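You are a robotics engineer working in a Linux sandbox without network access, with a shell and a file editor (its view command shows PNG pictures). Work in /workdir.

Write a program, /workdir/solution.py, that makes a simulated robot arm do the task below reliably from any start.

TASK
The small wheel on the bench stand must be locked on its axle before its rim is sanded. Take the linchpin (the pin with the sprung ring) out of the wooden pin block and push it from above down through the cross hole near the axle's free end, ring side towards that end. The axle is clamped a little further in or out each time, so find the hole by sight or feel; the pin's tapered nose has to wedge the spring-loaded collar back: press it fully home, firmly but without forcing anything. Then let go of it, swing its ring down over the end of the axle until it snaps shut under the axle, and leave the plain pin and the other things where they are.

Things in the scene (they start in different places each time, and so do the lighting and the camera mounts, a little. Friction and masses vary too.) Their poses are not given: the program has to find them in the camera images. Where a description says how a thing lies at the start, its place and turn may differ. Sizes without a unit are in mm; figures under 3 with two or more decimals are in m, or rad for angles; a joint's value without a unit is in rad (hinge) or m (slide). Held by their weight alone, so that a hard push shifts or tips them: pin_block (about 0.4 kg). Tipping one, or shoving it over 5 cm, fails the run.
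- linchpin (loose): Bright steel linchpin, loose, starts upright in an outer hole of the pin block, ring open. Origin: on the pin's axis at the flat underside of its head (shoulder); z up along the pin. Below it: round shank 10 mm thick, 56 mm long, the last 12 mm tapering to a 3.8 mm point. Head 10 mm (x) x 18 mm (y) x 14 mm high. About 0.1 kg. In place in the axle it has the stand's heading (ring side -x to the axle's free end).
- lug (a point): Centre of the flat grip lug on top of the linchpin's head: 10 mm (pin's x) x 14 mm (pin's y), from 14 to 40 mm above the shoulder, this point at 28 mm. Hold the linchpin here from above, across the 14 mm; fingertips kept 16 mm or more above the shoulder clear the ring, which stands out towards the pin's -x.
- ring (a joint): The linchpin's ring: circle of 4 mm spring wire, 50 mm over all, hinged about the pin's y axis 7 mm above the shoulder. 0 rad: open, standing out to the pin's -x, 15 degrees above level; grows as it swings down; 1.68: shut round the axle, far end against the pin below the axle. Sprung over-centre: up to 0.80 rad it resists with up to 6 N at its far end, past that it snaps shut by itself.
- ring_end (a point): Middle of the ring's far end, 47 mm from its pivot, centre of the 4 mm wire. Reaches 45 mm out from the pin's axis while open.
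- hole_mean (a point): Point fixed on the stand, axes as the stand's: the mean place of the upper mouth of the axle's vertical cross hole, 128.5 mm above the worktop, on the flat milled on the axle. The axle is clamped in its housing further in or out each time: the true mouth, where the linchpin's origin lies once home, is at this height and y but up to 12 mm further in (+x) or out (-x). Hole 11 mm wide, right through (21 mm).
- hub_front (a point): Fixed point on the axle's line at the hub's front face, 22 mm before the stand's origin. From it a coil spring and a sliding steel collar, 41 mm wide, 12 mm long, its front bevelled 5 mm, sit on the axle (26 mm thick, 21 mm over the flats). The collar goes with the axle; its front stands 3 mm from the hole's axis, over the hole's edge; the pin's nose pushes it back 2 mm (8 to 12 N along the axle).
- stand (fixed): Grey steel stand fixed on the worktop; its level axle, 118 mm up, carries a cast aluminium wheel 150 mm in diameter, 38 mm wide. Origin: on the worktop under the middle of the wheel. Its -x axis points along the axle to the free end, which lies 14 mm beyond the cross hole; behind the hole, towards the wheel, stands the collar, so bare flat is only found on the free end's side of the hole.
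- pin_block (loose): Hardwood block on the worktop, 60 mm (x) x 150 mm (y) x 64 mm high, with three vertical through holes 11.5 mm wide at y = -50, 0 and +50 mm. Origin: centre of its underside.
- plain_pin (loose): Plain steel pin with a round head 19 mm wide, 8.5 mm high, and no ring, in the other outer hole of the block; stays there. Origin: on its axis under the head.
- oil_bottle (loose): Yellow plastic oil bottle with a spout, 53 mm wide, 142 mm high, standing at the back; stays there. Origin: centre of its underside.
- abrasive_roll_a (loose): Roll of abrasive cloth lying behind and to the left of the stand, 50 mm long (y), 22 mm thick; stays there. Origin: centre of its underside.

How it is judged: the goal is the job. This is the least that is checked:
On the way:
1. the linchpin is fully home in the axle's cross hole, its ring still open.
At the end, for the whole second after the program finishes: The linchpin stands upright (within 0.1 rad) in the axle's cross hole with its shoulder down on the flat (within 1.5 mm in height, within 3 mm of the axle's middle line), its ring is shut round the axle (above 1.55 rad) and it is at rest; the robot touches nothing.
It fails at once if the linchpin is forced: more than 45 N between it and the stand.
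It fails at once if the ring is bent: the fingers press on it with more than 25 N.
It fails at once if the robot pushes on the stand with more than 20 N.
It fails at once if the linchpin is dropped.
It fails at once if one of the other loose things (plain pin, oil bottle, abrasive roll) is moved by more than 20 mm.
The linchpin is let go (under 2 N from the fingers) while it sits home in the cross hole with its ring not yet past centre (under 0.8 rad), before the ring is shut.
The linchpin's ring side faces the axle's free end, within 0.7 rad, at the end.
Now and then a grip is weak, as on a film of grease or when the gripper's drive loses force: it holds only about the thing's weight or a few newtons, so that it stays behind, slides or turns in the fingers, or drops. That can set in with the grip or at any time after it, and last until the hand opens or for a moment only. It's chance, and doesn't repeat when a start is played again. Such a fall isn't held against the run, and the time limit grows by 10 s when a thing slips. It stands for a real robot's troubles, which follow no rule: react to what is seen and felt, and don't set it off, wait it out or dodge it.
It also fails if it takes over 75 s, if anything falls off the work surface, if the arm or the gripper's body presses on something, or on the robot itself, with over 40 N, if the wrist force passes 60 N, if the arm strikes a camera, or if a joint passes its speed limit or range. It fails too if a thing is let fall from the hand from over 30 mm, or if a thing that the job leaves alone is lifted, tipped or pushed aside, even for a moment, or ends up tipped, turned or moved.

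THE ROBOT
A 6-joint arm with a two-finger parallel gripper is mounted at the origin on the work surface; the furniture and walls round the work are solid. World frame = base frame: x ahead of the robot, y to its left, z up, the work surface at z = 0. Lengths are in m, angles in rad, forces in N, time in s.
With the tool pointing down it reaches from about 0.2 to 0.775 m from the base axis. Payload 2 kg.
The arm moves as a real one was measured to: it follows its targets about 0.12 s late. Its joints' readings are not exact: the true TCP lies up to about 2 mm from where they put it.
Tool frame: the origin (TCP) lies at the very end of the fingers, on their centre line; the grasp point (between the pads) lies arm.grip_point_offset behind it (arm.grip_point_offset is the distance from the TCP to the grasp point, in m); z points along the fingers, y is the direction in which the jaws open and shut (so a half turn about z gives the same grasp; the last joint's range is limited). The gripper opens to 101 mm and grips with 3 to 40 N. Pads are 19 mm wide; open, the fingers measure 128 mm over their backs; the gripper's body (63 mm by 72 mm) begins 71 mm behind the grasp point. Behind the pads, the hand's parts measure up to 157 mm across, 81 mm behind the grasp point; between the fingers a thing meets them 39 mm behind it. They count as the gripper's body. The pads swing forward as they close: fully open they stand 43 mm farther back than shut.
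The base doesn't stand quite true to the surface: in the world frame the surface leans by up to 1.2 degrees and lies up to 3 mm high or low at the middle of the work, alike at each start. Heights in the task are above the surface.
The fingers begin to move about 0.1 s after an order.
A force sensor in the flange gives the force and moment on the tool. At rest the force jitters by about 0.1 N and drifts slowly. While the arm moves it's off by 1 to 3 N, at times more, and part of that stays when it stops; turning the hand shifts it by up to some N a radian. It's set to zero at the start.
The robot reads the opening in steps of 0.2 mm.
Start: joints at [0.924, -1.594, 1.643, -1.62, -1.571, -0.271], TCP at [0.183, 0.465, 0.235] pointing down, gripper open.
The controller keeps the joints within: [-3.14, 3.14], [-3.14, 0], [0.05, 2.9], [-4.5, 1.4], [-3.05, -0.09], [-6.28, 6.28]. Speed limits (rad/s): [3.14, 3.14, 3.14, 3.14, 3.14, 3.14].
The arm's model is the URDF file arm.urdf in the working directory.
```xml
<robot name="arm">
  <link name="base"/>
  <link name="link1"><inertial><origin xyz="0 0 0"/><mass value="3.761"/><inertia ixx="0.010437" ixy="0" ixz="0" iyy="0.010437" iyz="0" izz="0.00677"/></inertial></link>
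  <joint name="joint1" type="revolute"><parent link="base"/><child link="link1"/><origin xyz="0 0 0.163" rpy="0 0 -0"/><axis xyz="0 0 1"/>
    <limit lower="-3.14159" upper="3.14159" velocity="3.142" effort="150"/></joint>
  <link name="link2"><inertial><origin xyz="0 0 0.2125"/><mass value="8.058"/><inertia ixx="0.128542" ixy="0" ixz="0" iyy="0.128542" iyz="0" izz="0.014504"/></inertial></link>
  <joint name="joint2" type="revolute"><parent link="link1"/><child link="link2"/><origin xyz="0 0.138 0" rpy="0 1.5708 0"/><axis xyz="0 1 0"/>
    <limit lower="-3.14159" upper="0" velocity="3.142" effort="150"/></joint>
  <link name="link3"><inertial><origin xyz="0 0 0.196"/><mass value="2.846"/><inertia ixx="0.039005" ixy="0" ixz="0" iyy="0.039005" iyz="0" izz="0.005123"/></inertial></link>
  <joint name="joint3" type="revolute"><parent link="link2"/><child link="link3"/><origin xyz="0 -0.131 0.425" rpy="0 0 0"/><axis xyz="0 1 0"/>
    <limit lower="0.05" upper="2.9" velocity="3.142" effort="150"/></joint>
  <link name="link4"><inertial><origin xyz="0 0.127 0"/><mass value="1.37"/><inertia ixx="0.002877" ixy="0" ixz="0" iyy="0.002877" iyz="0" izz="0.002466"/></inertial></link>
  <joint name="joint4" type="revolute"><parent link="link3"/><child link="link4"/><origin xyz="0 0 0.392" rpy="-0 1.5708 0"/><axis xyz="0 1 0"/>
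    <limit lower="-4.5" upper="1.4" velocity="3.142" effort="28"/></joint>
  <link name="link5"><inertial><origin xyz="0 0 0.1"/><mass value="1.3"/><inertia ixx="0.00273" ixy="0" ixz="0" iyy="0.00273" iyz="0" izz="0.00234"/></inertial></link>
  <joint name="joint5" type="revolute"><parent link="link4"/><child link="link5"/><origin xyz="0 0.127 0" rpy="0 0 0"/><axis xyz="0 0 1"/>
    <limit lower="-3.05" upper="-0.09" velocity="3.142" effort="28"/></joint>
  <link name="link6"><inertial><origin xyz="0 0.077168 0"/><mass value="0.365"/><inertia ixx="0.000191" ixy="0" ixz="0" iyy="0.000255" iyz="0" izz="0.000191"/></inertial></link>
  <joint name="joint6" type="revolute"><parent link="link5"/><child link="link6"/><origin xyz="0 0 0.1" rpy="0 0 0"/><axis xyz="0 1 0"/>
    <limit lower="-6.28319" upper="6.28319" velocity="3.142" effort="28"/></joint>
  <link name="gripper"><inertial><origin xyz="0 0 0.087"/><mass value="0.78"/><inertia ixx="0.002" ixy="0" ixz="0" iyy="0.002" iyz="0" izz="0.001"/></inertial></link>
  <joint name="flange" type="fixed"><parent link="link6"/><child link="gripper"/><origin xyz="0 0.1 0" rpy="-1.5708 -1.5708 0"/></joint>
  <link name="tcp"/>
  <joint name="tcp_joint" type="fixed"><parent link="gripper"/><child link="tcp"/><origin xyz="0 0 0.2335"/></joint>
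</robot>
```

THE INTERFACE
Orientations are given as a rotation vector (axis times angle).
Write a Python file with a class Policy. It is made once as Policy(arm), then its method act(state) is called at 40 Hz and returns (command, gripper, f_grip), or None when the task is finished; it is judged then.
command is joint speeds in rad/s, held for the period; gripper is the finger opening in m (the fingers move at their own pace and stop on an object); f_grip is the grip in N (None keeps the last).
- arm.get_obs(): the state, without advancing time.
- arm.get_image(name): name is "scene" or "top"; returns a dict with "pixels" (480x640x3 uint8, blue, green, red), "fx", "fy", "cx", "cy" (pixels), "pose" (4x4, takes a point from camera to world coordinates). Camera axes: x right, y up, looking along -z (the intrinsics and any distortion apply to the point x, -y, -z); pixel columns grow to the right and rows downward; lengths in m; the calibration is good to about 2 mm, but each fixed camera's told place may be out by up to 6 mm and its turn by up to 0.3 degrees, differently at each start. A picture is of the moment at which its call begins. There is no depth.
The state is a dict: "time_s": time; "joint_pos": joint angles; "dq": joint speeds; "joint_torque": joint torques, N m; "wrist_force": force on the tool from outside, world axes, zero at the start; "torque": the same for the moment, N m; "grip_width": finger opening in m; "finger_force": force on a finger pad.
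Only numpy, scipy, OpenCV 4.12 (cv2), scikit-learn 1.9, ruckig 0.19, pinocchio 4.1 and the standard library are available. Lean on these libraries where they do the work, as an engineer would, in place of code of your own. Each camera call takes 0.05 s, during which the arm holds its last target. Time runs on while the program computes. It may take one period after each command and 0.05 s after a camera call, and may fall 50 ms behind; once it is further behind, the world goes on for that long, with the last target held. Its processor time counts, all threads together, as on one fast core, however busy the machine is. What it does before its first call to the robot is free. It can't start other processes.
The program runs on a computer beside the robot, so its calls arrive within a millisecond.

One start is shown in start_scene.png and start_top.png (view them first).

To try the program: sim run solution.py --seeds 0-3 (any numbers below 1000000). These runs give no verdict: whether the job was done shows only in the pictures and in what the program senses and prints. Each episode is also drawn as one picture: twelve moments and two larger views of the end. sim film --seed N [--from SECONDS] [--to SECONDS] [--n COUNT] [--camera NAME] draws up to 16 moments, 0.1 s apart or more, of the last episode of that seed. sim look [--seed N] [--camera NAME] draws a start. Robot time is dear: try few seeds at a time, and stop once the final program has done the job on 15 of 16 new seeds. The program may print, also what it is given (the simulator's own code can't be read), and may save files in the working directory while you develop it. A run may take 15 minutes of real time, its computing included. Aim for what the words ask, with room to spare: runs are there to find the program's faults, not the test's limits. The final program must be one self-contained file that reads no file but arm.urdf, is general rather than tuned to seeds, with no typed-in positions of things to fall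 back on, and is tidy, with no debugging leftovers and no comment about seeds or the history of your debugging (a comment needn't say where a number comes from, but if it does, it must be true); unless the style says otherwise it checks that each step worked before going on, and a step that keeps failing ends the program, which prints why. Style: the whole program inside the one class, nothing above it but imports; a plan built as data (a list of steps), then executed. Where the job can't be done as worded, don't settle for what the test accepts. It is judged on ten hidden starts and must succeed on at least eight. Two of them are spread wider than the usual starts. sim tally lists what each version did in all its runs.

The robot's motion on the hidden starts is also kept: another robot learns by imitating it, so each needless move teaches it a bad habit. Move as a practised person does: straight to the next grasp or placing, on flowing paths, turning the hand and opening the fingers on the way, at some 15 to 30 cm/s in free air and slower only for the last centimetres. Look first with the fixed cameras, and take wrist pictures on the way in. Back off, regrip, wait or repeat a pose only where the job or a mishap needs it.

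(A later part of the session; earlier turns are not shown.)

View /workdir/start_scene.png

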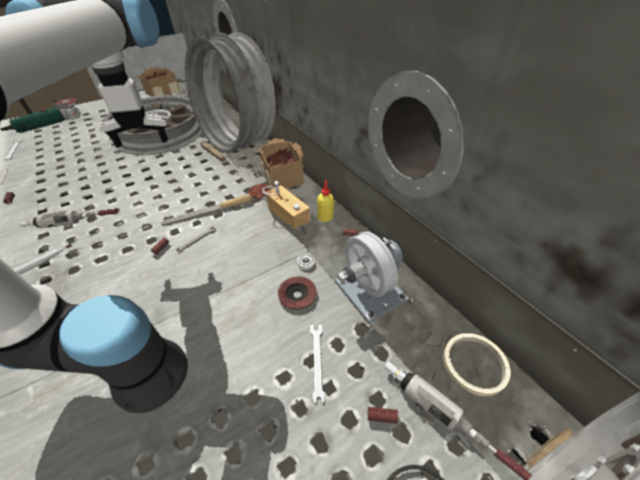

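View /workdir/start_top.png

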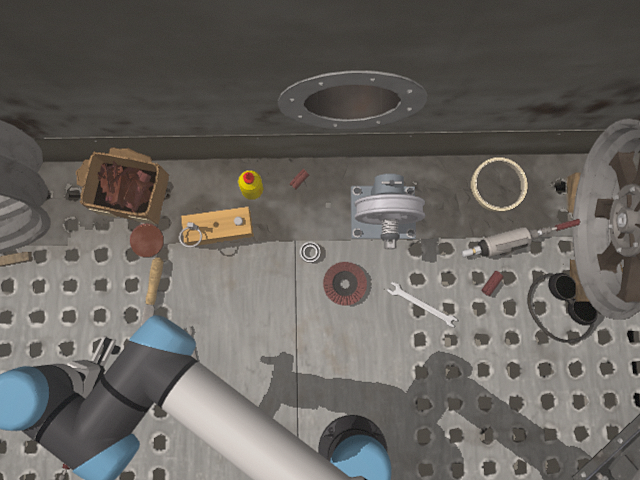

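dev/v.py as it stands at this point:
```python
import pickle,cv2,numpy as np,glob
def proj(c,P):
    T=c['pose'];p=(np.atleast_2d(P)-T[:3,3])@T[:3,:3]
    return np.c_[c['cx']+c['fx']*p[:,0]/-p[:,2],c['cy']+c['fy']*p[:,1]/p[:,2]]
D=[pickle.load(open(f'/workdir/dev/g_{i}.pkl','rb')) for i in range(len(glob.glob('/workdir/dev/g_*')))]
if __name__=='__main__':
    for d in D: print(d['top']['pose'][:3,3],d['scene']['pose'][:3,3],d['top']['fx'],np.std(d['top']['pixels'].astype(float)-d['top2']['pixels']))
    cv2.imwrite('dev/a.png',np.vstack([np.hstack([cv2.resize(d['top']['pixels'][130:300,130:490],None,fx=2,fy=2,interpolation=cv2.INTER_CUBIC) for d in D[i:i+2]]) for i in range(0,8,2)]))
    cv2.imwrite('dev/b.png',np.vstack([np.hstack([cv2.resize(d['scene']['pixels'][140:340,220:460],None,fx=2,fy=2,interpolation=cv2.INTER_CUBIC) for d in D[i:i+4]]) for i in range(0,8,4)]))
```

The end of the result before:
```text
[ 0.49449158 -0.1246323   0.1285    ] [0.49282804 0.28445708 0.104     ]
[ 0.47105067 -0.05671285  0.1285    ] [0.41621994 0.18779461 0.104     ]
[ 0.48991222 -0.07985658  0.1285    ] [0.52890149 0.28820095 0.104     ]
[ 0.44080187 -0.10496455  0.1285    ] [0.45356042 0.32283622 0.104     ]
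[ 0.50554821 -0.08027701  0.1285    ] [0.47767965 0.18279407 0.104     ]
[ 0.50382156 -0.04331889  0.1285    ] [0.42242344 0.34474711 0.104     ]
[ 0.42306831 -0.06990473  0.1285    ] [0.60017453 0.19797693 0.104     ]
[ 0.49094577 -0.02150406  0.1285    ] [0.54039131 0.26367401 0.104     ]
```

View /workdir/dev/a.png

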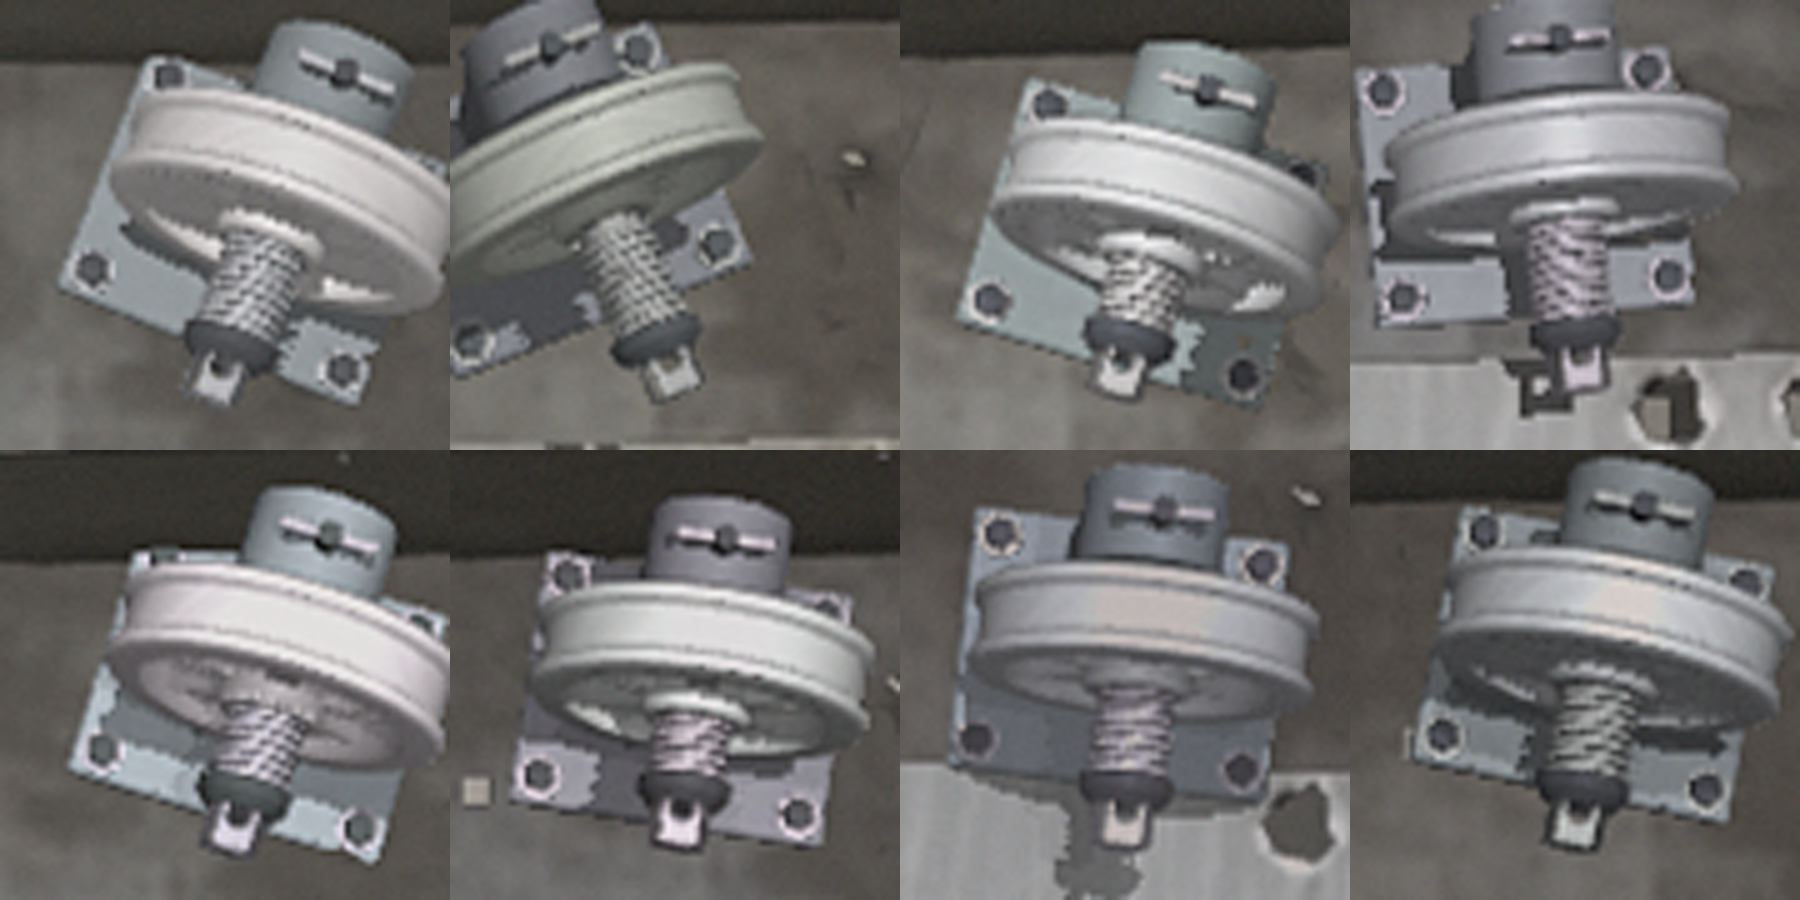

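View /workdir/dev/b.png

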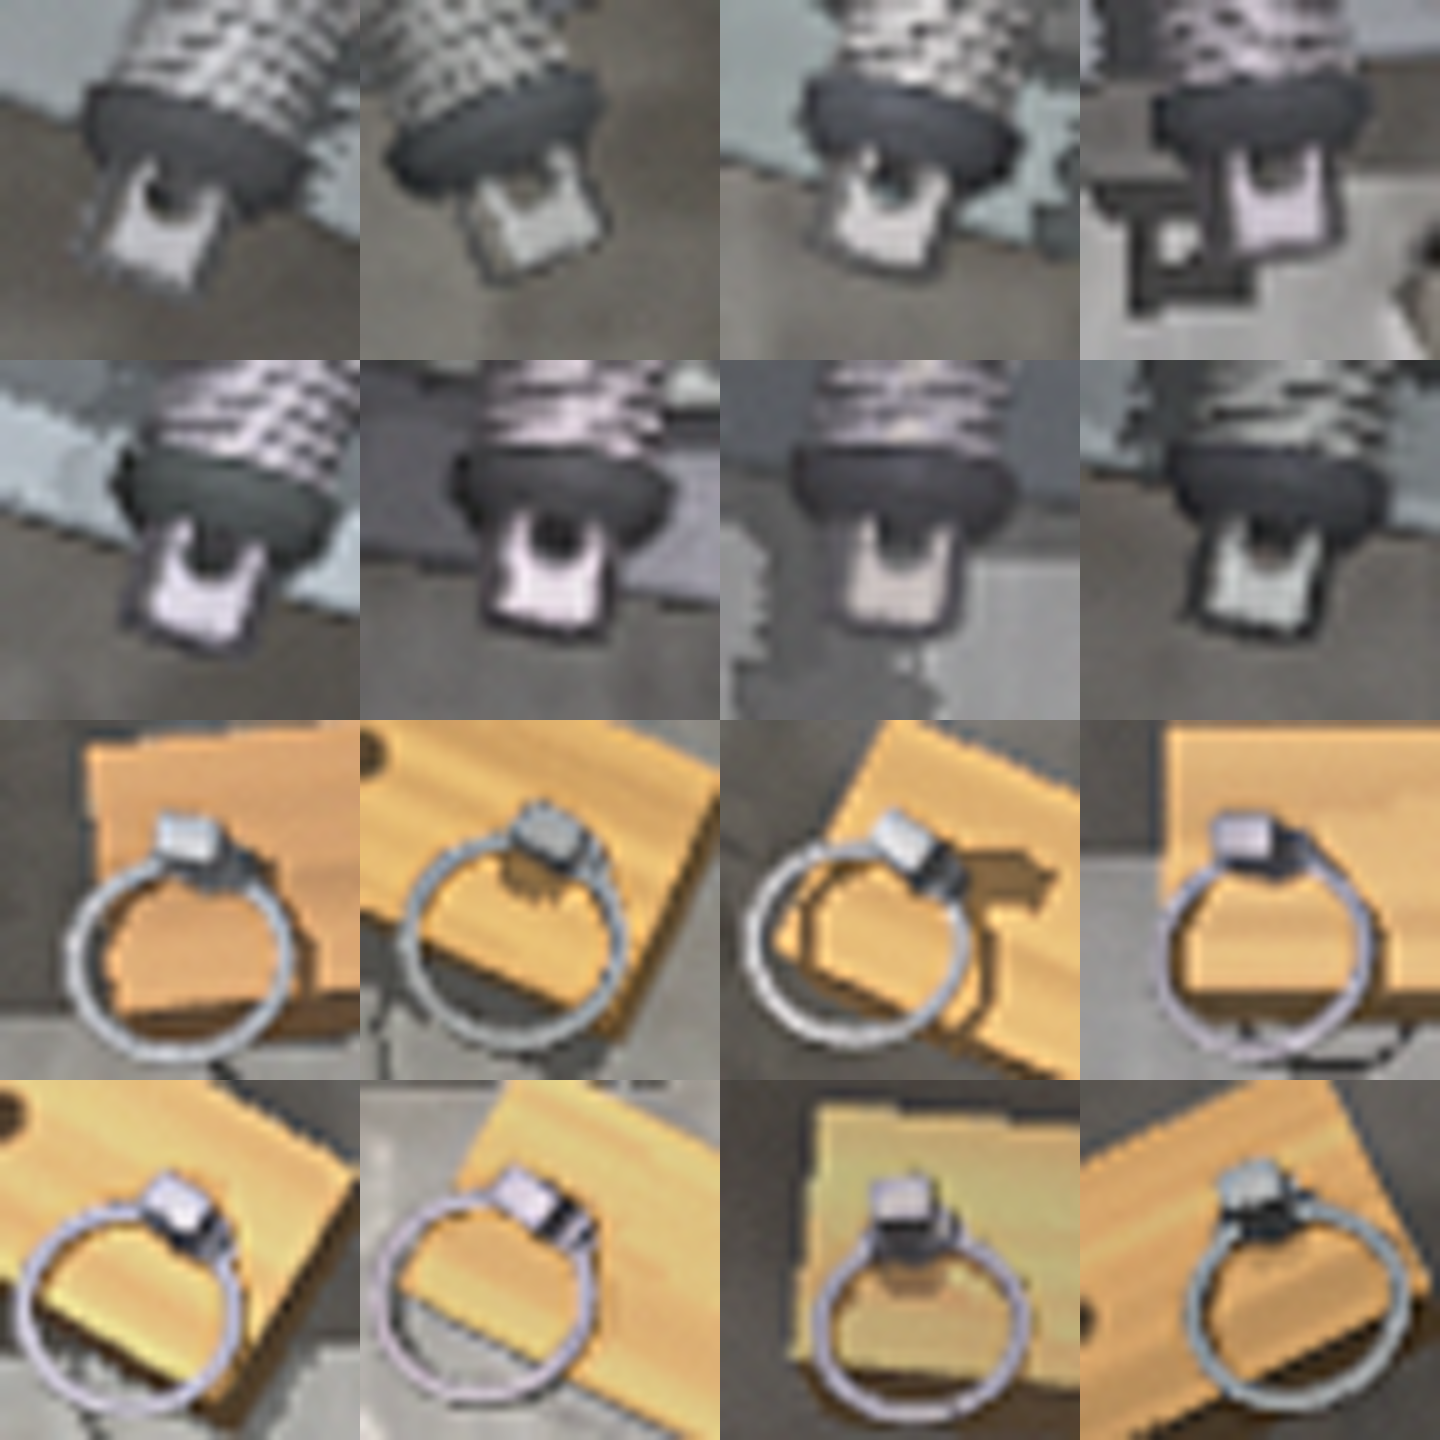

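```bash
cd /workdir; cat > dev/explore.py <<'E'
import numpy as np, pickle, os, pinocchio as pin
from scipy.spatial.transform import Rotation as Ro
class Policy:
    def __init__(s, arm):
        s.arm=arm; s.m=pin.buildModelFromUrdf('arm.urdf'); s.d=s.m.createData(); s.f=s.m.getFrameId('tcp')
        s.g=s.run(); s.log=[]; s.pics=[]
    def fk(s,q):
        pin.framesForwardKinematics(s.m,s.d,q); return s.d.oMf[s.f].copy()
    def ik(s,x,q):
        R=Ro.from_euler('z',x[3]).as_matrix()@np.diag([1,-1,-1.]); q=q.copy()
        for i in range(4):
            T=s.fk(q); e=np.r_[x[:3]-T.translation,pin.log3(R@T.rotation.T)]
            q+=np.linalg.solve(pin.computeFrameJacobian(s.m,s.d,q,s.f,pin.LOCAL_WORLD_ALIGNED),e)
        return q
    def snap(s,names):
        for n in names:
            st=s.arm.get_obs(); s.pics.append((n,st,s.arm.get_image(n)))
    def move(s,x,T,w,snaps=()):
        x=np.array(x);x0=s.x;n=int(T*40)
        for i in range(1,n+9):
            u=min(i/n,1);u=u**3*(10-15*u+6*u*u); s.x=x0+(x-x0)*u
            q=s.ik(s.x,s.q); v=(q-s.q)*40; s.q=q
            if i in snaps: s.snap(['top'])
            yield v,w,20
    def run(s):
        s.q=s.st['joint_pos'].copy(); T=s.fk(s.q); s.x=np.r_[T.translation,np.arctan2(T.rotation[1,0],T.rotation[0,0])]; print(s.x)
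        s.snap(['top','scene'])
        y0=0 if abs(s.x[3])<1.57 else np.pi*np.sign(s.x[3])
        r=np.random.default_rng()
        for x,T,w,sn in [([.33,.36,.22,y0],1.2,.04,(24,)),([.47,.26,.17,y0],1.2,.04,(24,)),([.44,.1,.26,y0+.3],1.2,.014,(24,)),([.44,-.08,.24,y0],1.2,0,(24,))]:
            yield from s.move(np.array(x)+np.r_[r.uniform(-.02,.02,2),0,0],T,w,sn)
            s.snap(['top','scene'])
        k=len([f for f in os.listdir('dev') if f.startswith('e_')])
        pickle.dump((s.log,s.pics),open('dev/e_%d.pkl'%k,'wb'))
    def act(s, st):
        s.st=st; c=next(s.g,None)
        if c is not None: s.log.append((st,s.q.copy(),c))
        return c
E
sim run dev/explore.py --seeds 0; cd dev; python - <<'E'
import pickle,cv2,numpy as np
log,p=pickle.load(open('e_0.pkl','rb'))
P=[x for x in p if np.abs(x[1]['dq']).max()<.05]
print(len(P),[(x[0],round(x[1]['time_s'],3),np.abs(x[1]['dq']).max().round(3)) for x in p])
P=[p[i] for i in (3,4,6,7,9,10,12,13)]
cv2.imwrite('a.png',np.vstack([np.hstack([x[2]['pixels'] for x in P[i:i+2]]) for i in range(0,8,2)]))
for st,q,c in log[::3][:45]: print(round(st['time_s'],3),((q-st['joint_pos'])*1e3).round(2),c[0][0].round(3),st['wrist_force'].round(2),st['torque'].round(3),st['grip_width'])
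E
```

View /workdir/dev/a.png

```text
seed 0: ran (7.6 s)
  peaks (forces smoothed over 0.04 s; joint_speed as a share of its limit): {'wrist_N': 2.0, 'joint_speed': 0.35}
  printed:
    [0.18349627 0.46510379 0.23498873 1.19501167]
seed 0 drawn, picture: /workdir/pics/film_9_0.png
1 run
10 [('top', 0.0, np.float64(0.002)), ('scene', 0.05, np.float64(0.002)), ('top', 0.675, np.float64(1.068)), ('top', 1.55, np.float64(0.008)), ('scene', 1.6, np.float64(0.002)), ('top', 2.225, np.float64(0.414)), ('top', 3.1, np.float64(0.003)), ('scene', 3.15, np.float64(0.002)), ('top', 3.775, np.float64(0.773)), ('top', 4.65, np.float64(0.006)), ('scene', 4.7, np.float64(0.002)), ('top', 5.325, np.float64(0.658)), ('top', 6.2, np.float64(0.002)), ('scene', 6.25, np.float64(0.002))]
0.0 [-0.04 -0.02  0.02 -0.01  0.01  0.06] -0.002 [0. 0. 0.] [-0. -0.  0.] 0.1008
0.175 [-2.   -0.74  0.91 -0.18  0.01  3.91] -0.046 [0.   0.23 0.07] [0.009 0.005 0.003] 0.1008
0.25 [-9.12 -3.24  4.04 -0.75 -0.03 17.67] -0.139 [-0.3   0.09 -0.11] [ 0.027  0.039 -0.003] 0.09820000000000001
0.325 [-21.2   -7.29   9.07  -1.74  -0.06  40.66] -0.257 [-0.65  0.49  0.55] [0.043 0.077 0.007] 0.09240000000000001
0.4 [-36.25 -11.76  14.58  -2.92  -0.1   68.9 ] -0.381 [-1.37  0.66  0.68] [0.067 0.093 0.008] 0.0848
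0.475 [-52.   -15.43  19.53  -4.08  -0.11  97.9 ] -0.495 [ 0.8   0.18 -0.48] [ 0.092  0.072 -0.   ] 0.07540000000000001
0.55 [-6.6360e+01 -1.7280e+01  2.2440e+01 -5.1200e+00 -1.0000e-01  1.2373e+02] -0.585 [ 0.32  1.   -1.83] [0.078 0.053 0.002] 0.06420000000000001
0.625 [-7.7520e+01 -1.6840e+01  2.2880e+01 -5.9900e+00 -9.0000e-02  1.4348e+02] -0.64 [-0.03  0.62 -0.91] [ 0.035  0.014 -0.005] 0.051800000000000006
0.75 [-58.26  -9.31  13.86  -4.64   0.25 108.39] -0.654 [ 3.17 -4.17  0.86] [-0.309 -0.442 -0.036] 0.04
0.825 [-7.5310e+01 -8.3200e+00  1.4630e+01 -6.2300e+00 -1.2000e-01  1.4017e+02] -0.624 [ 1.36 -1.6   0.35] [ 0.066  0.024 -0.027] 0.04
0.9 [-7.8180e+01 -5.0500e+00  1.1930e+01 -6.7400e+00 -9.0000e-02  1.4569e+02] -0.554 [ 3.16 -3.29 -0.46] [-0.049 -0.123 -0.036] 0.04
0.975 [-7.0930e+01 -1.5000e+00  8.0100e+00 -6.4300e+00  2.0000e-02  1.3408e+02] -0.454 [ 3.36 -4.1  -0.8 ] [-0.141 -0.203 -0.045] 0.04
1.05 [-5.8310e+01  1.0400e+00  4.6300e+00 -5.5500e+00  7.0000e-02  1.1232e+02] -0.336 [ 5.89 -4.26  0.24] [-0.204 -0.266 -0.051] 0.04
1.125 [-43.1    2.11   2.14  -4.28   0.09  84.66] -0.213 [ 6.24 -4.5  -0.18] [-0.247 -0.294 -0.061] 0.04
1.2 [-27.52   1.93   0.8   -2.82   0.1   55.17] -0.103 [ 7.78 -4.79 -0.77] [-0.274 -0.309 -0.073] 0.04
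1.275 [-13.91   1.09   0.25  -1.46   0.1   28.69] -0.025 [ 6.21 -6.45  0.06] [-0.276 -0.297 -0.067] 0.04
1.35 [-4.93  0.35  0.07 -0.55  0.08 10.87] 0.0 [ 6.37 -6.23 -0.88] [-0.277 -0.282 -0.079] 0.04
1.425 [-1.33  0.05  0.02 -0.17  0.04  3.44] 0.0 [ 6.44 -5.87 -0.82] [-0.232 -0.24  -0.068] 0.04
1.5 [-0.31 -0.01 -0.   -0.05  0.02  1.04] 0.0 [ 6.21 -5.88 -0.31] [-0.213 -0.225 -0.072] 0.04
1.675 [-0.23  0.05  0.03 -0.1  -0.01 -0.16] -0.008 [ 6.13 -6.04 -0.09] [-0.209 -0.216 -0.074] 0.04
1.75 [-3.03  0.83  0.44 -1.26 -0.01 -2.95] -0.059 [ 6.68 -5.77 -0.48] [-0.196 -0.207 -0.073] 0.04
1.825 [-10.12   2.87   1.41  -4.2   -0.03 -10.04] -0.14 [ 6.21 -5.86  0.14] [-0.18  -0.18  -0.074] 0.04
1.9 [-20.52   6.18   2.6   -8.57  -0.07 -20.27] -0.233 [ 6.19 -5.76  0.02] [-0.161 -0.135 -0.081] 0.04
1.975 [-32.17  10.54   3.39 -13.62  -0.08 -31.8 ] -0.32 [ 5.67 -6.34  0.15] [-0.142 -0.126 -0.076] 0.04
2.05 [-43.08  15.68   3.2  -18.59  -0.09 -42.62] -0.39 [ 6.8  -5.77  0.21] [-0.168 -0.118 -0.081] 0.04
2.125 [-51.65  21.39   1.74 -22.77  -0.08 -51.18] -0.432 [ 4.68 -5.58  0.24] [-0.156 -0.125 -0.071] 0.04
2.2 [-5.680e+01  2.690e+01 -9.200e-01 -2.564e+01 -5.000e-02 -5.639e+01] -0.445 [ 4.27 -6.24  0.26] [-0.158 -0.137 -0.064] 0.04
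2.325 [-43.8   24.17  -4.04 -20.61   0.15 -44.29] -0.428 [ 6.1  -5.35  0.13] [-0.211 -0.172 -0.074] 0.04
2.4 [-51.12  31.82  -7.54 -24.08  -0.1  -50.99] -0.386 [ 5.53 -5.7  -0.62] [-0.136 -0.101 -0.076] 0.04
2.475 [-4.899e+01  3.370e+01 -1.021e+01 -2.321e+01 -3.000e-02 -4.874e+01] -0.326 [ 5.38 -5.71 -0.33] [-0.206 -0.203 -0.069] 0.04
2.55 [-4.192e+01  3.142e+01 -1.136e+01 -2.002e+01  2.000e-02 -4.190e+01] -0.253 [ 6.34 -6.44 -0.28] [-0.247 -0.265 -0.074] 0.04
2.625 [-32.68  26.28 -10.74 -15.7    0.06 -32.89] -0.177 [ 6.96 -7.11 -0.36] [-0.27  -0.282 -0.074] 0.04
2.7 [-22.79  19.29  -8.58 -11.02   0.07 -23.16] -0.104 [ 6.65 -5.74 -1.28] [-0.284 -0.292 -0.072] 0.04
2.775 [-13.47  11.76  -5.56  -6.58   0.07 -13.91] -0.043 [ 7.42 -6.15 -1.58] [-0.261 -0.306 -0.068] 0.04
2.85 [-6.04  5.31 -2.66 -3.05  0.07 -6.49] -0.006 [ 6.74 -7.3   0.06] [-0.278 -0.287 -0.077] 0.04
2.925 [-1.87  1.67 -0.91 -1.04  0.04 -2.26] -0.0 [ 7.38 -6.47 -0.45] [-0.244 -0.273 -0.078] 0.04
3.0 [-0.44  0.38 -0.27 -0.32  0.02 -0.7 ] -0.0 [ 6.4  -6.75 -0.07] [-0.226 -0.242 -0.066] 0.04
3.075 [-0.09  0.07 -0.08 -0.1   0.01 -0.22] -0.0 [ 6.61 -6.02 -0.26] [-0.213 -0.233 -0.075] 0.04
3.25 [-0.54 -0.51  0.04  0.46 -0.   -1.23] -0.015 [ 6.65 -6.16 -0.11] [-0.211 -0.225 -0.071] 0.04
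3.325 [-3.74 -3.51  0.23  3.25 -0.02 -8.27] -0.064 [ 6.77 -6.16 -0.5 ] [-0.186 -0.236 -0.078] 0.038
3.4 [-10.21  -9.47   0.49   8.78  -0.04 -22.38] -0.132 [ 6.11 -5.99 -0.28] [-0.162 -0.224 -0.079] 0.0286
3.475 [-19.04 -17.24   0.51  16.37  -0.06 -41.41] -0.209 [ 6.39 -5.21 -0.85] [-0.128 -0.229 -0.074] 0.019200000000000002
3.55 [-28.88 -25.22  -0.13  24.86  -0.08 -62.42] -0.285 [ 6.86 -6.11 -1.5 ] [-0.114 -0.223 -0.07 ] 0.014
3.625 [-3.855e+01 -3.197e+01 -1.750e+00  3.316e+01 -8.000e-02 -8.263e+01] -0.351 [ 5.82 -5.71 -2.14] [-0.125 -0.231 -0.076] 0.014
3.7 [-4.693e+01 -3.644e+01 -4.380e+00  4.030e+01 -6.000e-02 -9.965e+01] -0.401 [ 6.36 -5.77 -0.22] [-0.126 -0.228 -0.07 ] 0.014
```

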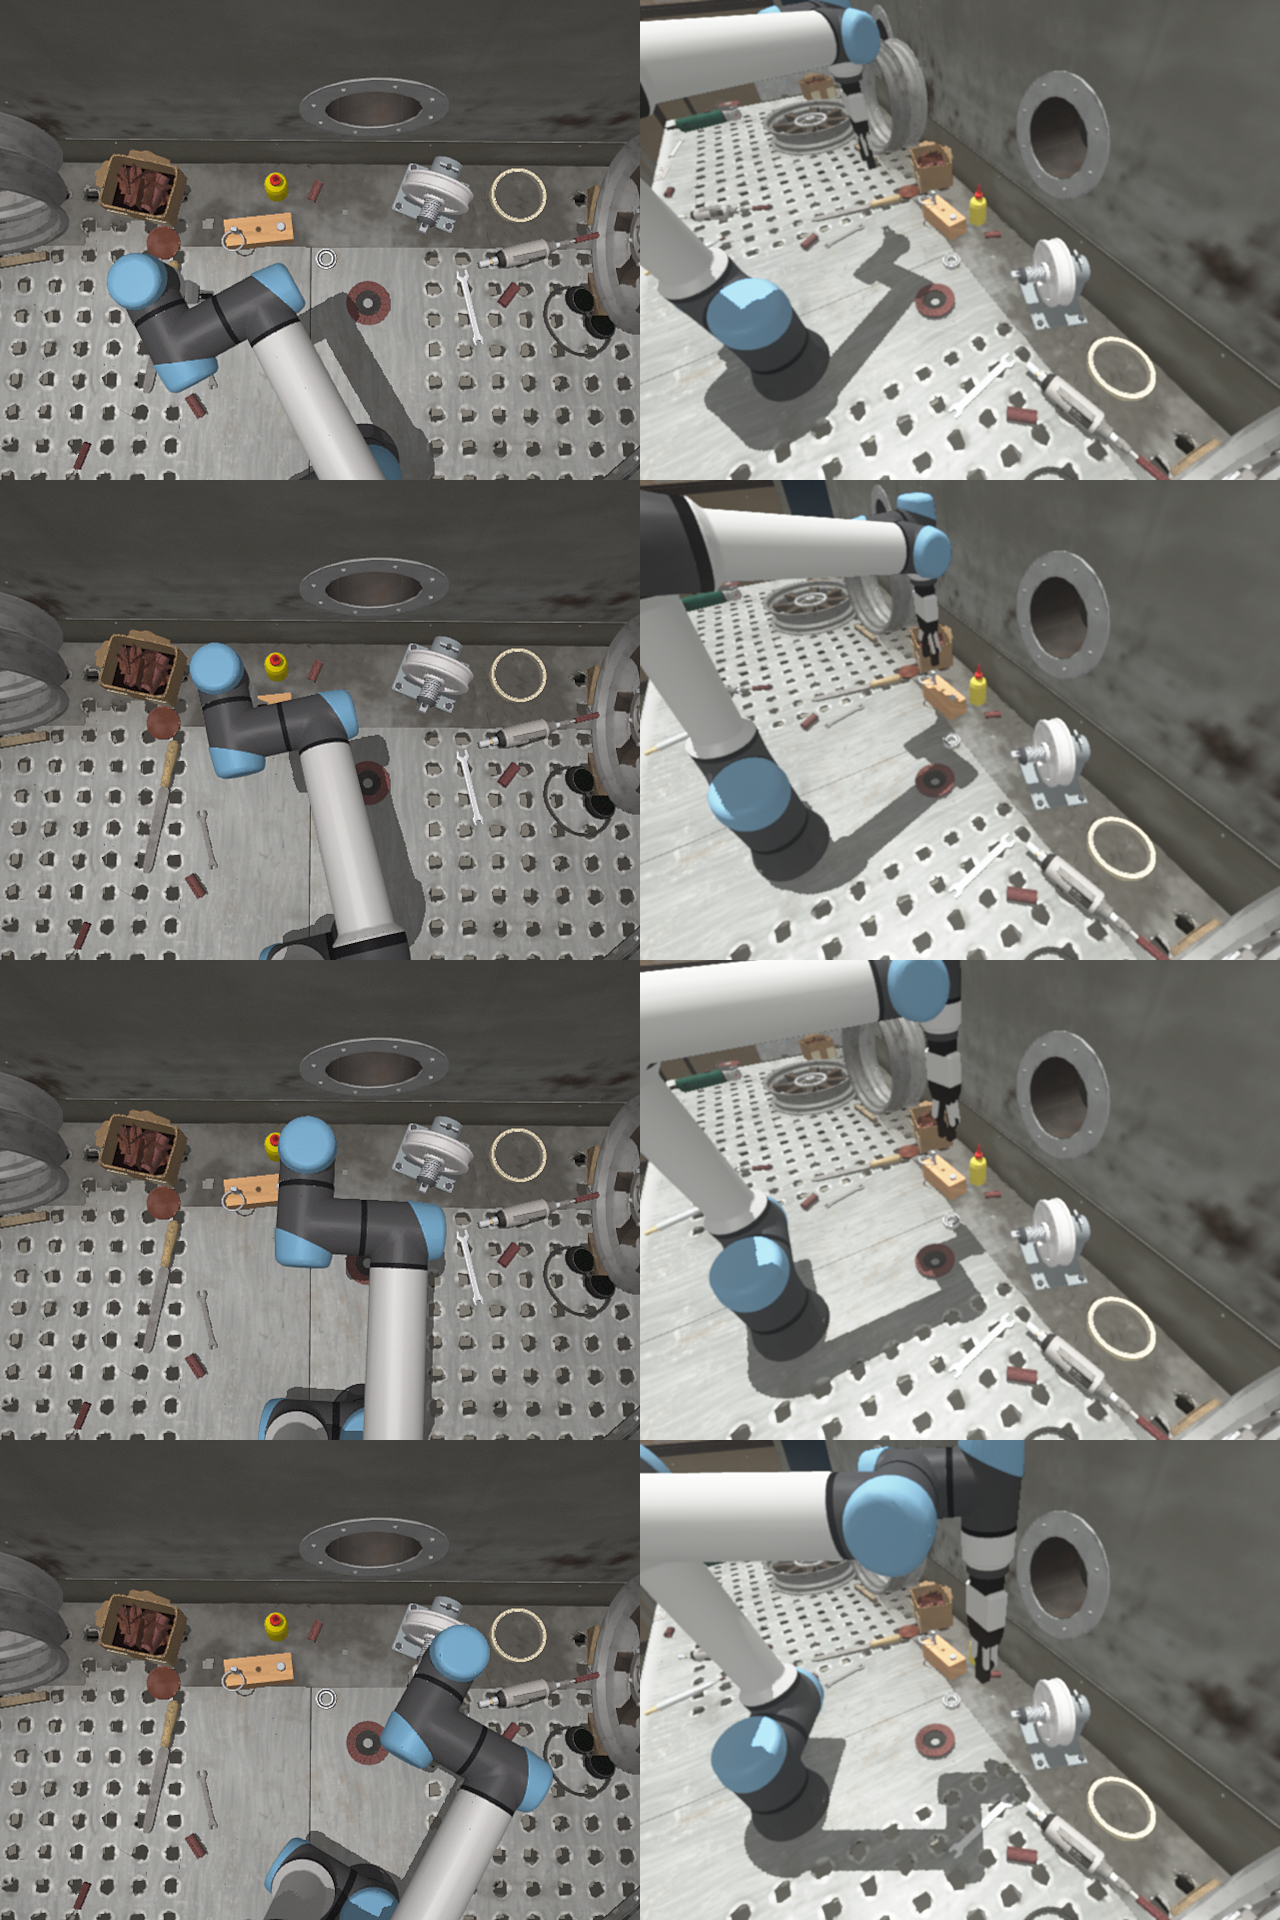

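```bash
cd /workdir; sim run dev/explore.py --seeds 1 | head -1;sim run dev/explore.py --seeds 2|head -1; cd dev; cat > cap.py <<'E'
from v import *
import pinocchio as pin
m=pin.buildModelFromUrdf('../arm.urdf');dd=m.createData()
def fk(q,n='tcp'):
    pin.framesForwardKinematics(m,dd,q);return dd.oMf[m.getFrameId(n)].homogeneous.copy()
E=[pickle.load(open(f,'rb')) for f in sorted(glob.glob('e_*.pkl'))]
if __name__=='__main__':
  t=[]
  for log,p in E:
    r=[]
    for n,st,c in [x for x in p if x[0]=='top'][::2]:
        T=fk(st['joint_pos']);uv=proj(c,T[:3,3]-T[:3,2]*.385)[0]
        im=cv2.copyMakeBorder(c['pixels'],60,60,60,60,0);u,v=uv.astype(int)+60
        r.append(cv2.resize(im[v-45:v+45,u-45:u+45],None,fx=4,fy=4,interpolation=cv2.INTER_NEAREST))
    t.append(np.hstack(r))
  cv2.imwrite('a.png',np.vstack(t)); print(fk(st['joint_pos'],'link5').round(3), im[v,u])
E
python cap.py
```

View /workdir/dev/a.png

```text
seed 1: ran (7.6 s)
seed 2: ran (7.6 s)
[[-0.452 -0.     0.892  0.37 ]
 [-0.892  0.    -0.452 -0.037]
 [ 0.    -1.    -0.     0.573]
 [ 0.     0.     0.     1.   ]] [209 177 124]
```

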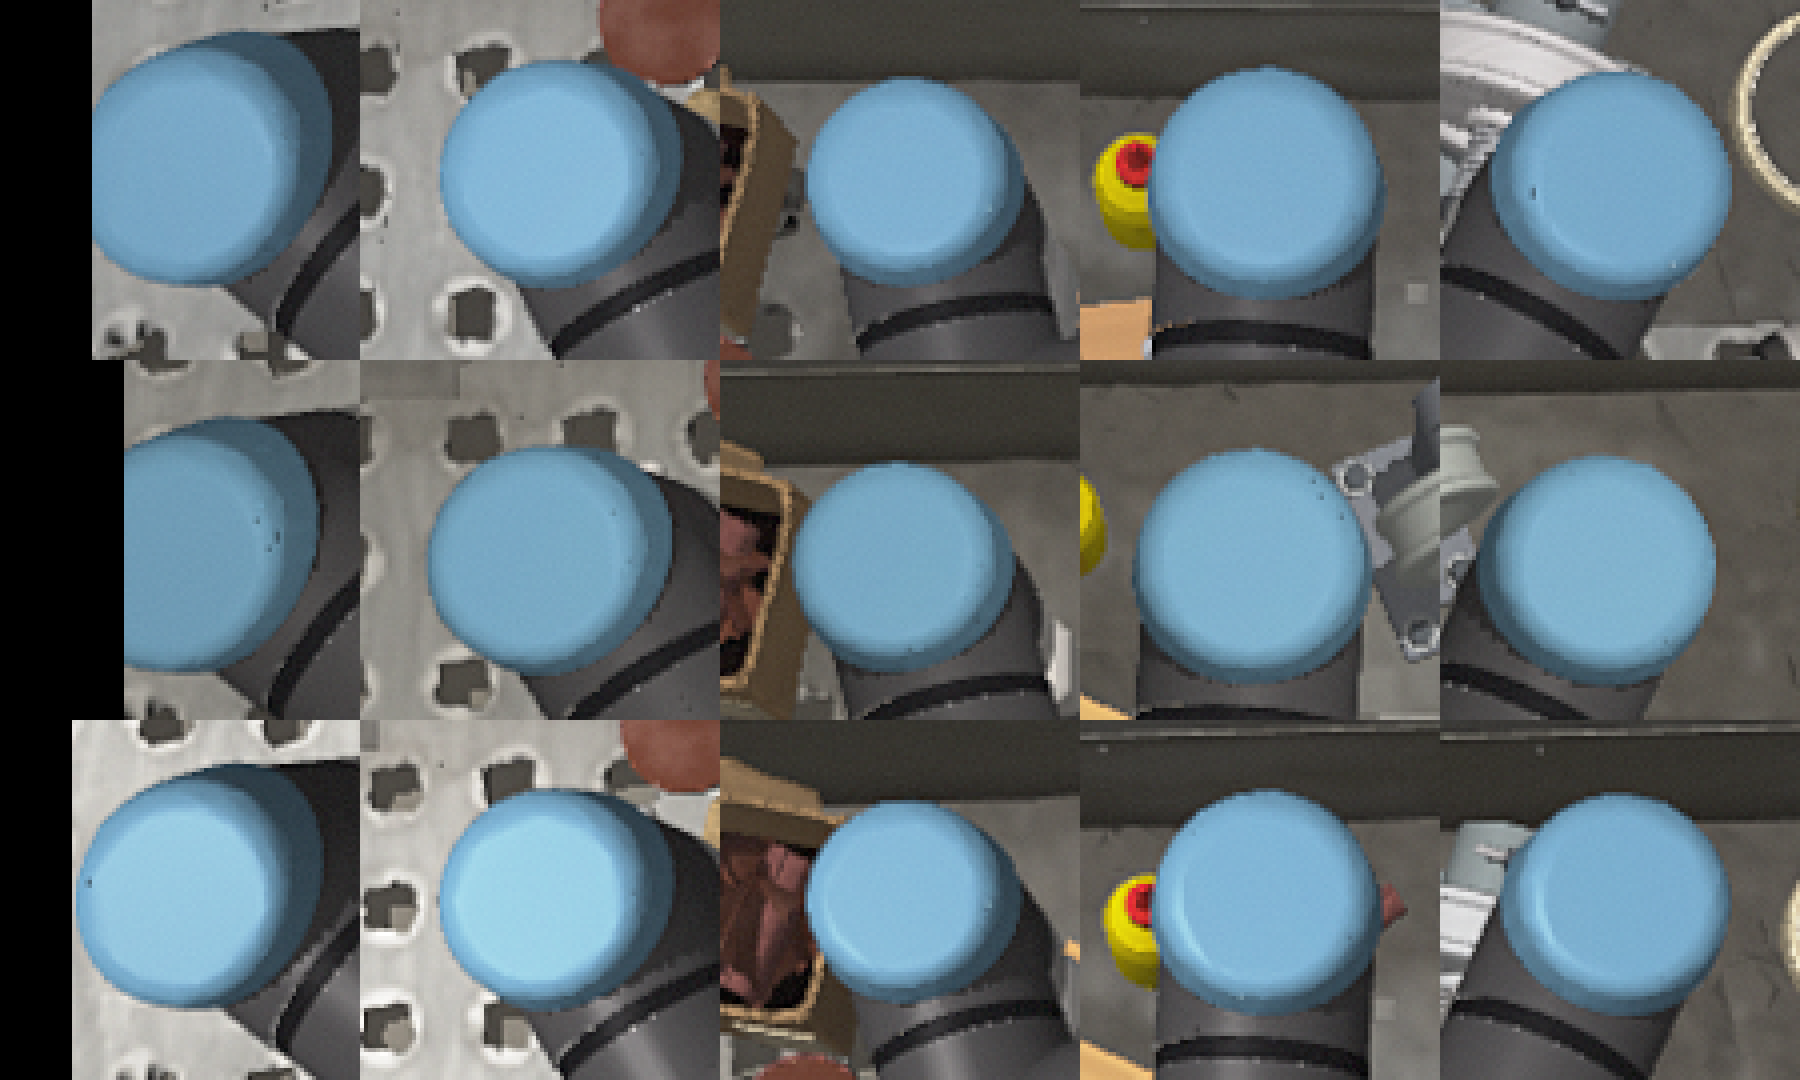

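```bash
cd /workdir/dev; cat > capfit.py <<'E'
from cap import *
from scipy.optimize import least_squares
from scipy.spatial.transform import Rotation as Ro
from scipy.ndimage import map_coordinates
A=np.linspace(0,2*np.pi,48,endpoint=False);N=np.c_[np.cos(A),np.sin(A)]
A2=np.linspace(0,2*np.pi,96,endpoint=False);N2=np.c_[np.cos(A2),np.sin(A2)]
def model(k,s):
    r1,h1,r2,h2,a,b=s
    P=np.r_[np.c_[r1*N2,np.full(96,h1)],np.c_[r2*N2,h2+a*N2[:,1]+b*np.cos(2*A2)]]
    if k=='link5': return np.c_[P[:,0],-P[:,2],P[:,1]+.1]
    return P
def edges(c,uv,R):
    im=c['pixels'].astype(np.float32); b=im[...,0]-im[...,2]
    rs=np.arange(.5*R,1.6*R,.25); pts=uv+N[:,None]*rs[:,None]
    pr=map_coordinates(b,[pts[...,1],pts[...,0]],order=1,cval=np.nan); out=[]
    for n,p in zip(N,pr):
        lo=np.flatnonzero(p<25)
        if not len(lo) or lo[0]<8 or lo[0]>len(p)-9: continue
        i=lo[0]; w=p[i-8:i+7]
        if not np.isfinite(w).all() or w[0]-w[-1]<22: continue
        out.append(uv+n*(rs[i-8]+.25*(((w-w[-1])/(w[0]-w[-1])).clip(0,1).sum()-.5)))
    return np.array(out)
def W(T,P): return P@T[:3,:3].T+T[:3,3]
def cor(c,e):
    T=c['pose'].copy();T[:3,3]+=e[:3]*1e-3;T[:3,:3]=Ro.from_rotvec(e[3:]*1e-3).as_matrix()@T[:3,:3];return dict(c,pose=T)
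def res(c,P,e): return (e@N2.T-(proj(c,P)@N2.T).max(0)).max(1)
S0={'link5':np.array([.036,.05,.039,.03,0,0]),'link1':np.array([.055,.07,.06,.04,0,0])}
def obs(st,c,k):
    T=fk(st['joint_pos'],k);u=proj(c,W(T,model(k,S0[k])));uv=u.mean(0);e=edges(c,uv,np.ptp(u[:,0])/2)
    return k,T,c,e,np.abs(st['dq']).max()
if __name__=='__main__':
  O=[]
  for i,(log,p) in enumerate(E):
    for n,st,c in p:
        if n=='top':
            for k in S0: O.append((i,)+obs(st,c,k))
  print([(o[1],len(o[4])) for o in O[:18]])
  Os=[o for o in O if len(o[4])>8 and o[5]<.05 and o[1]=='link5']
  def f(x):
    S={'link5':x[:6]*1e-3};e=x[6:].reshape(-1,6)
    return np.concatenate([res(cor(c,e[i]),W(T,model(k,S[k])),ed)/.4 for i,k,T,c,ed,_ in Os]+[(e/3).ravel()])
  r=least_squares(f,np.r_[S0['link5']*1e3,np.zeros(6*len(E))],loss='soft_l1');x=r.x
  print(x.round(2).reshape(-1,6),np.std(r.fun)*.4)
  for i,k,T,c,ed,v in O:
    if k=='link5' and len(ed)>8:
        P=W(T,model(k,x[:6]*1e-3));cc=cor(c,x[6:].reshape(-1,6)[i])
        rr=least_squares(lambda d:res(cc,P+np.r_[d,0]*1e-3,ed),[0,0.],loss='soft_l1',f_scale=.3);print(i,v.round(2),len(ed),rr.x.round(2),rr.fun.std().round(2))
  cv2.imwrite('a.png',np.vstack([np.hstack([cv2.resize(d['top']['pixels'][390:,280:440],None,fx=3,fy=3) for d in D[i:i+4]]) for i in (0,4)]))
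E
python capfit.py
```

View /workdir/dev/a.png

```text
[('link5', 38), ('link1', 21), ('link5', 48), ('link1', 18), ('link5', 48), ('link1', 6), ('link5', 48), ('link1', 0), ('link5', 48), ('link1', 0), ('link5', 48), ('link1', 0), ('link5', 48), ('link1', 6), ('link5', 48), ('link1', 11), ('link5', 48), ('link1', 20)]
[[ 36.14  46.08  39.08  23.14 -15.17  -1.79]
 [ -3.95  -0.19  -0.71  -0.32  -0.21   4.54]
 [  3.25  -2.17   3.55  -3.76  -0.39   1.21]
 [ -2.54   1.75  -1.91  -2.63   1.3    1.11]] 0.1998671915989648
0 0.0 38 [-0.05  0.04] 0.27
0 1.07 48 [-0.08  0.1 ] 0.23
0 0.01 48 [ 0.06 -0.04] 0.21
0 0.41 48 [ 0.   -0.09] 0.16
0 0.0 48 [-0.05 -0.09] 0.16
0 0.77 48 [ 0.03 -0.11] 0.16
0 0.01 48 [0.05 0.08] 0.19
0 0.66 48 [0.03 0.03] 0.13
0 0.0 48 [-0.03  0.01] 0.15
1 0.0 33 [-0.02 -0.02] 0.21
1 1.15 48 [-0.2  0.2] 0.22
1 0.01 48 [0.   0.01] 0.19
1 0.48 48 [-0.   -0.06] 0.2
1 0.0 48 [ 0.   -0.02] 0.18
1 0.84 48 [-0.  -0.1] 0.15
1 0.01 48 [0.02 0.02] 0.12
1 0.54 48 [-0.02 -0.  ] 0.16
1 0.0 48 [-0.03 -0.01] 0.14
2 0.0 37 [0.01 0.04] 0.25
2 1.1 45 [-0.75  0.63] 0.27
2 0.01 48 [-0.  -0.1] 0.17
2 0.37 48 [-0.72  0.31] 0.2
2 0.0 48 [-0.05  0.16] 0.21
2 0.9 48 [0.02 0.54] 0.23
2 0.01 48 [ 0.   -0.03] 0.18
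2 0.55 48 [-0.01  0.8 ] 0.26
2 0.0 48 [-0.   -0.04] 0.17
```

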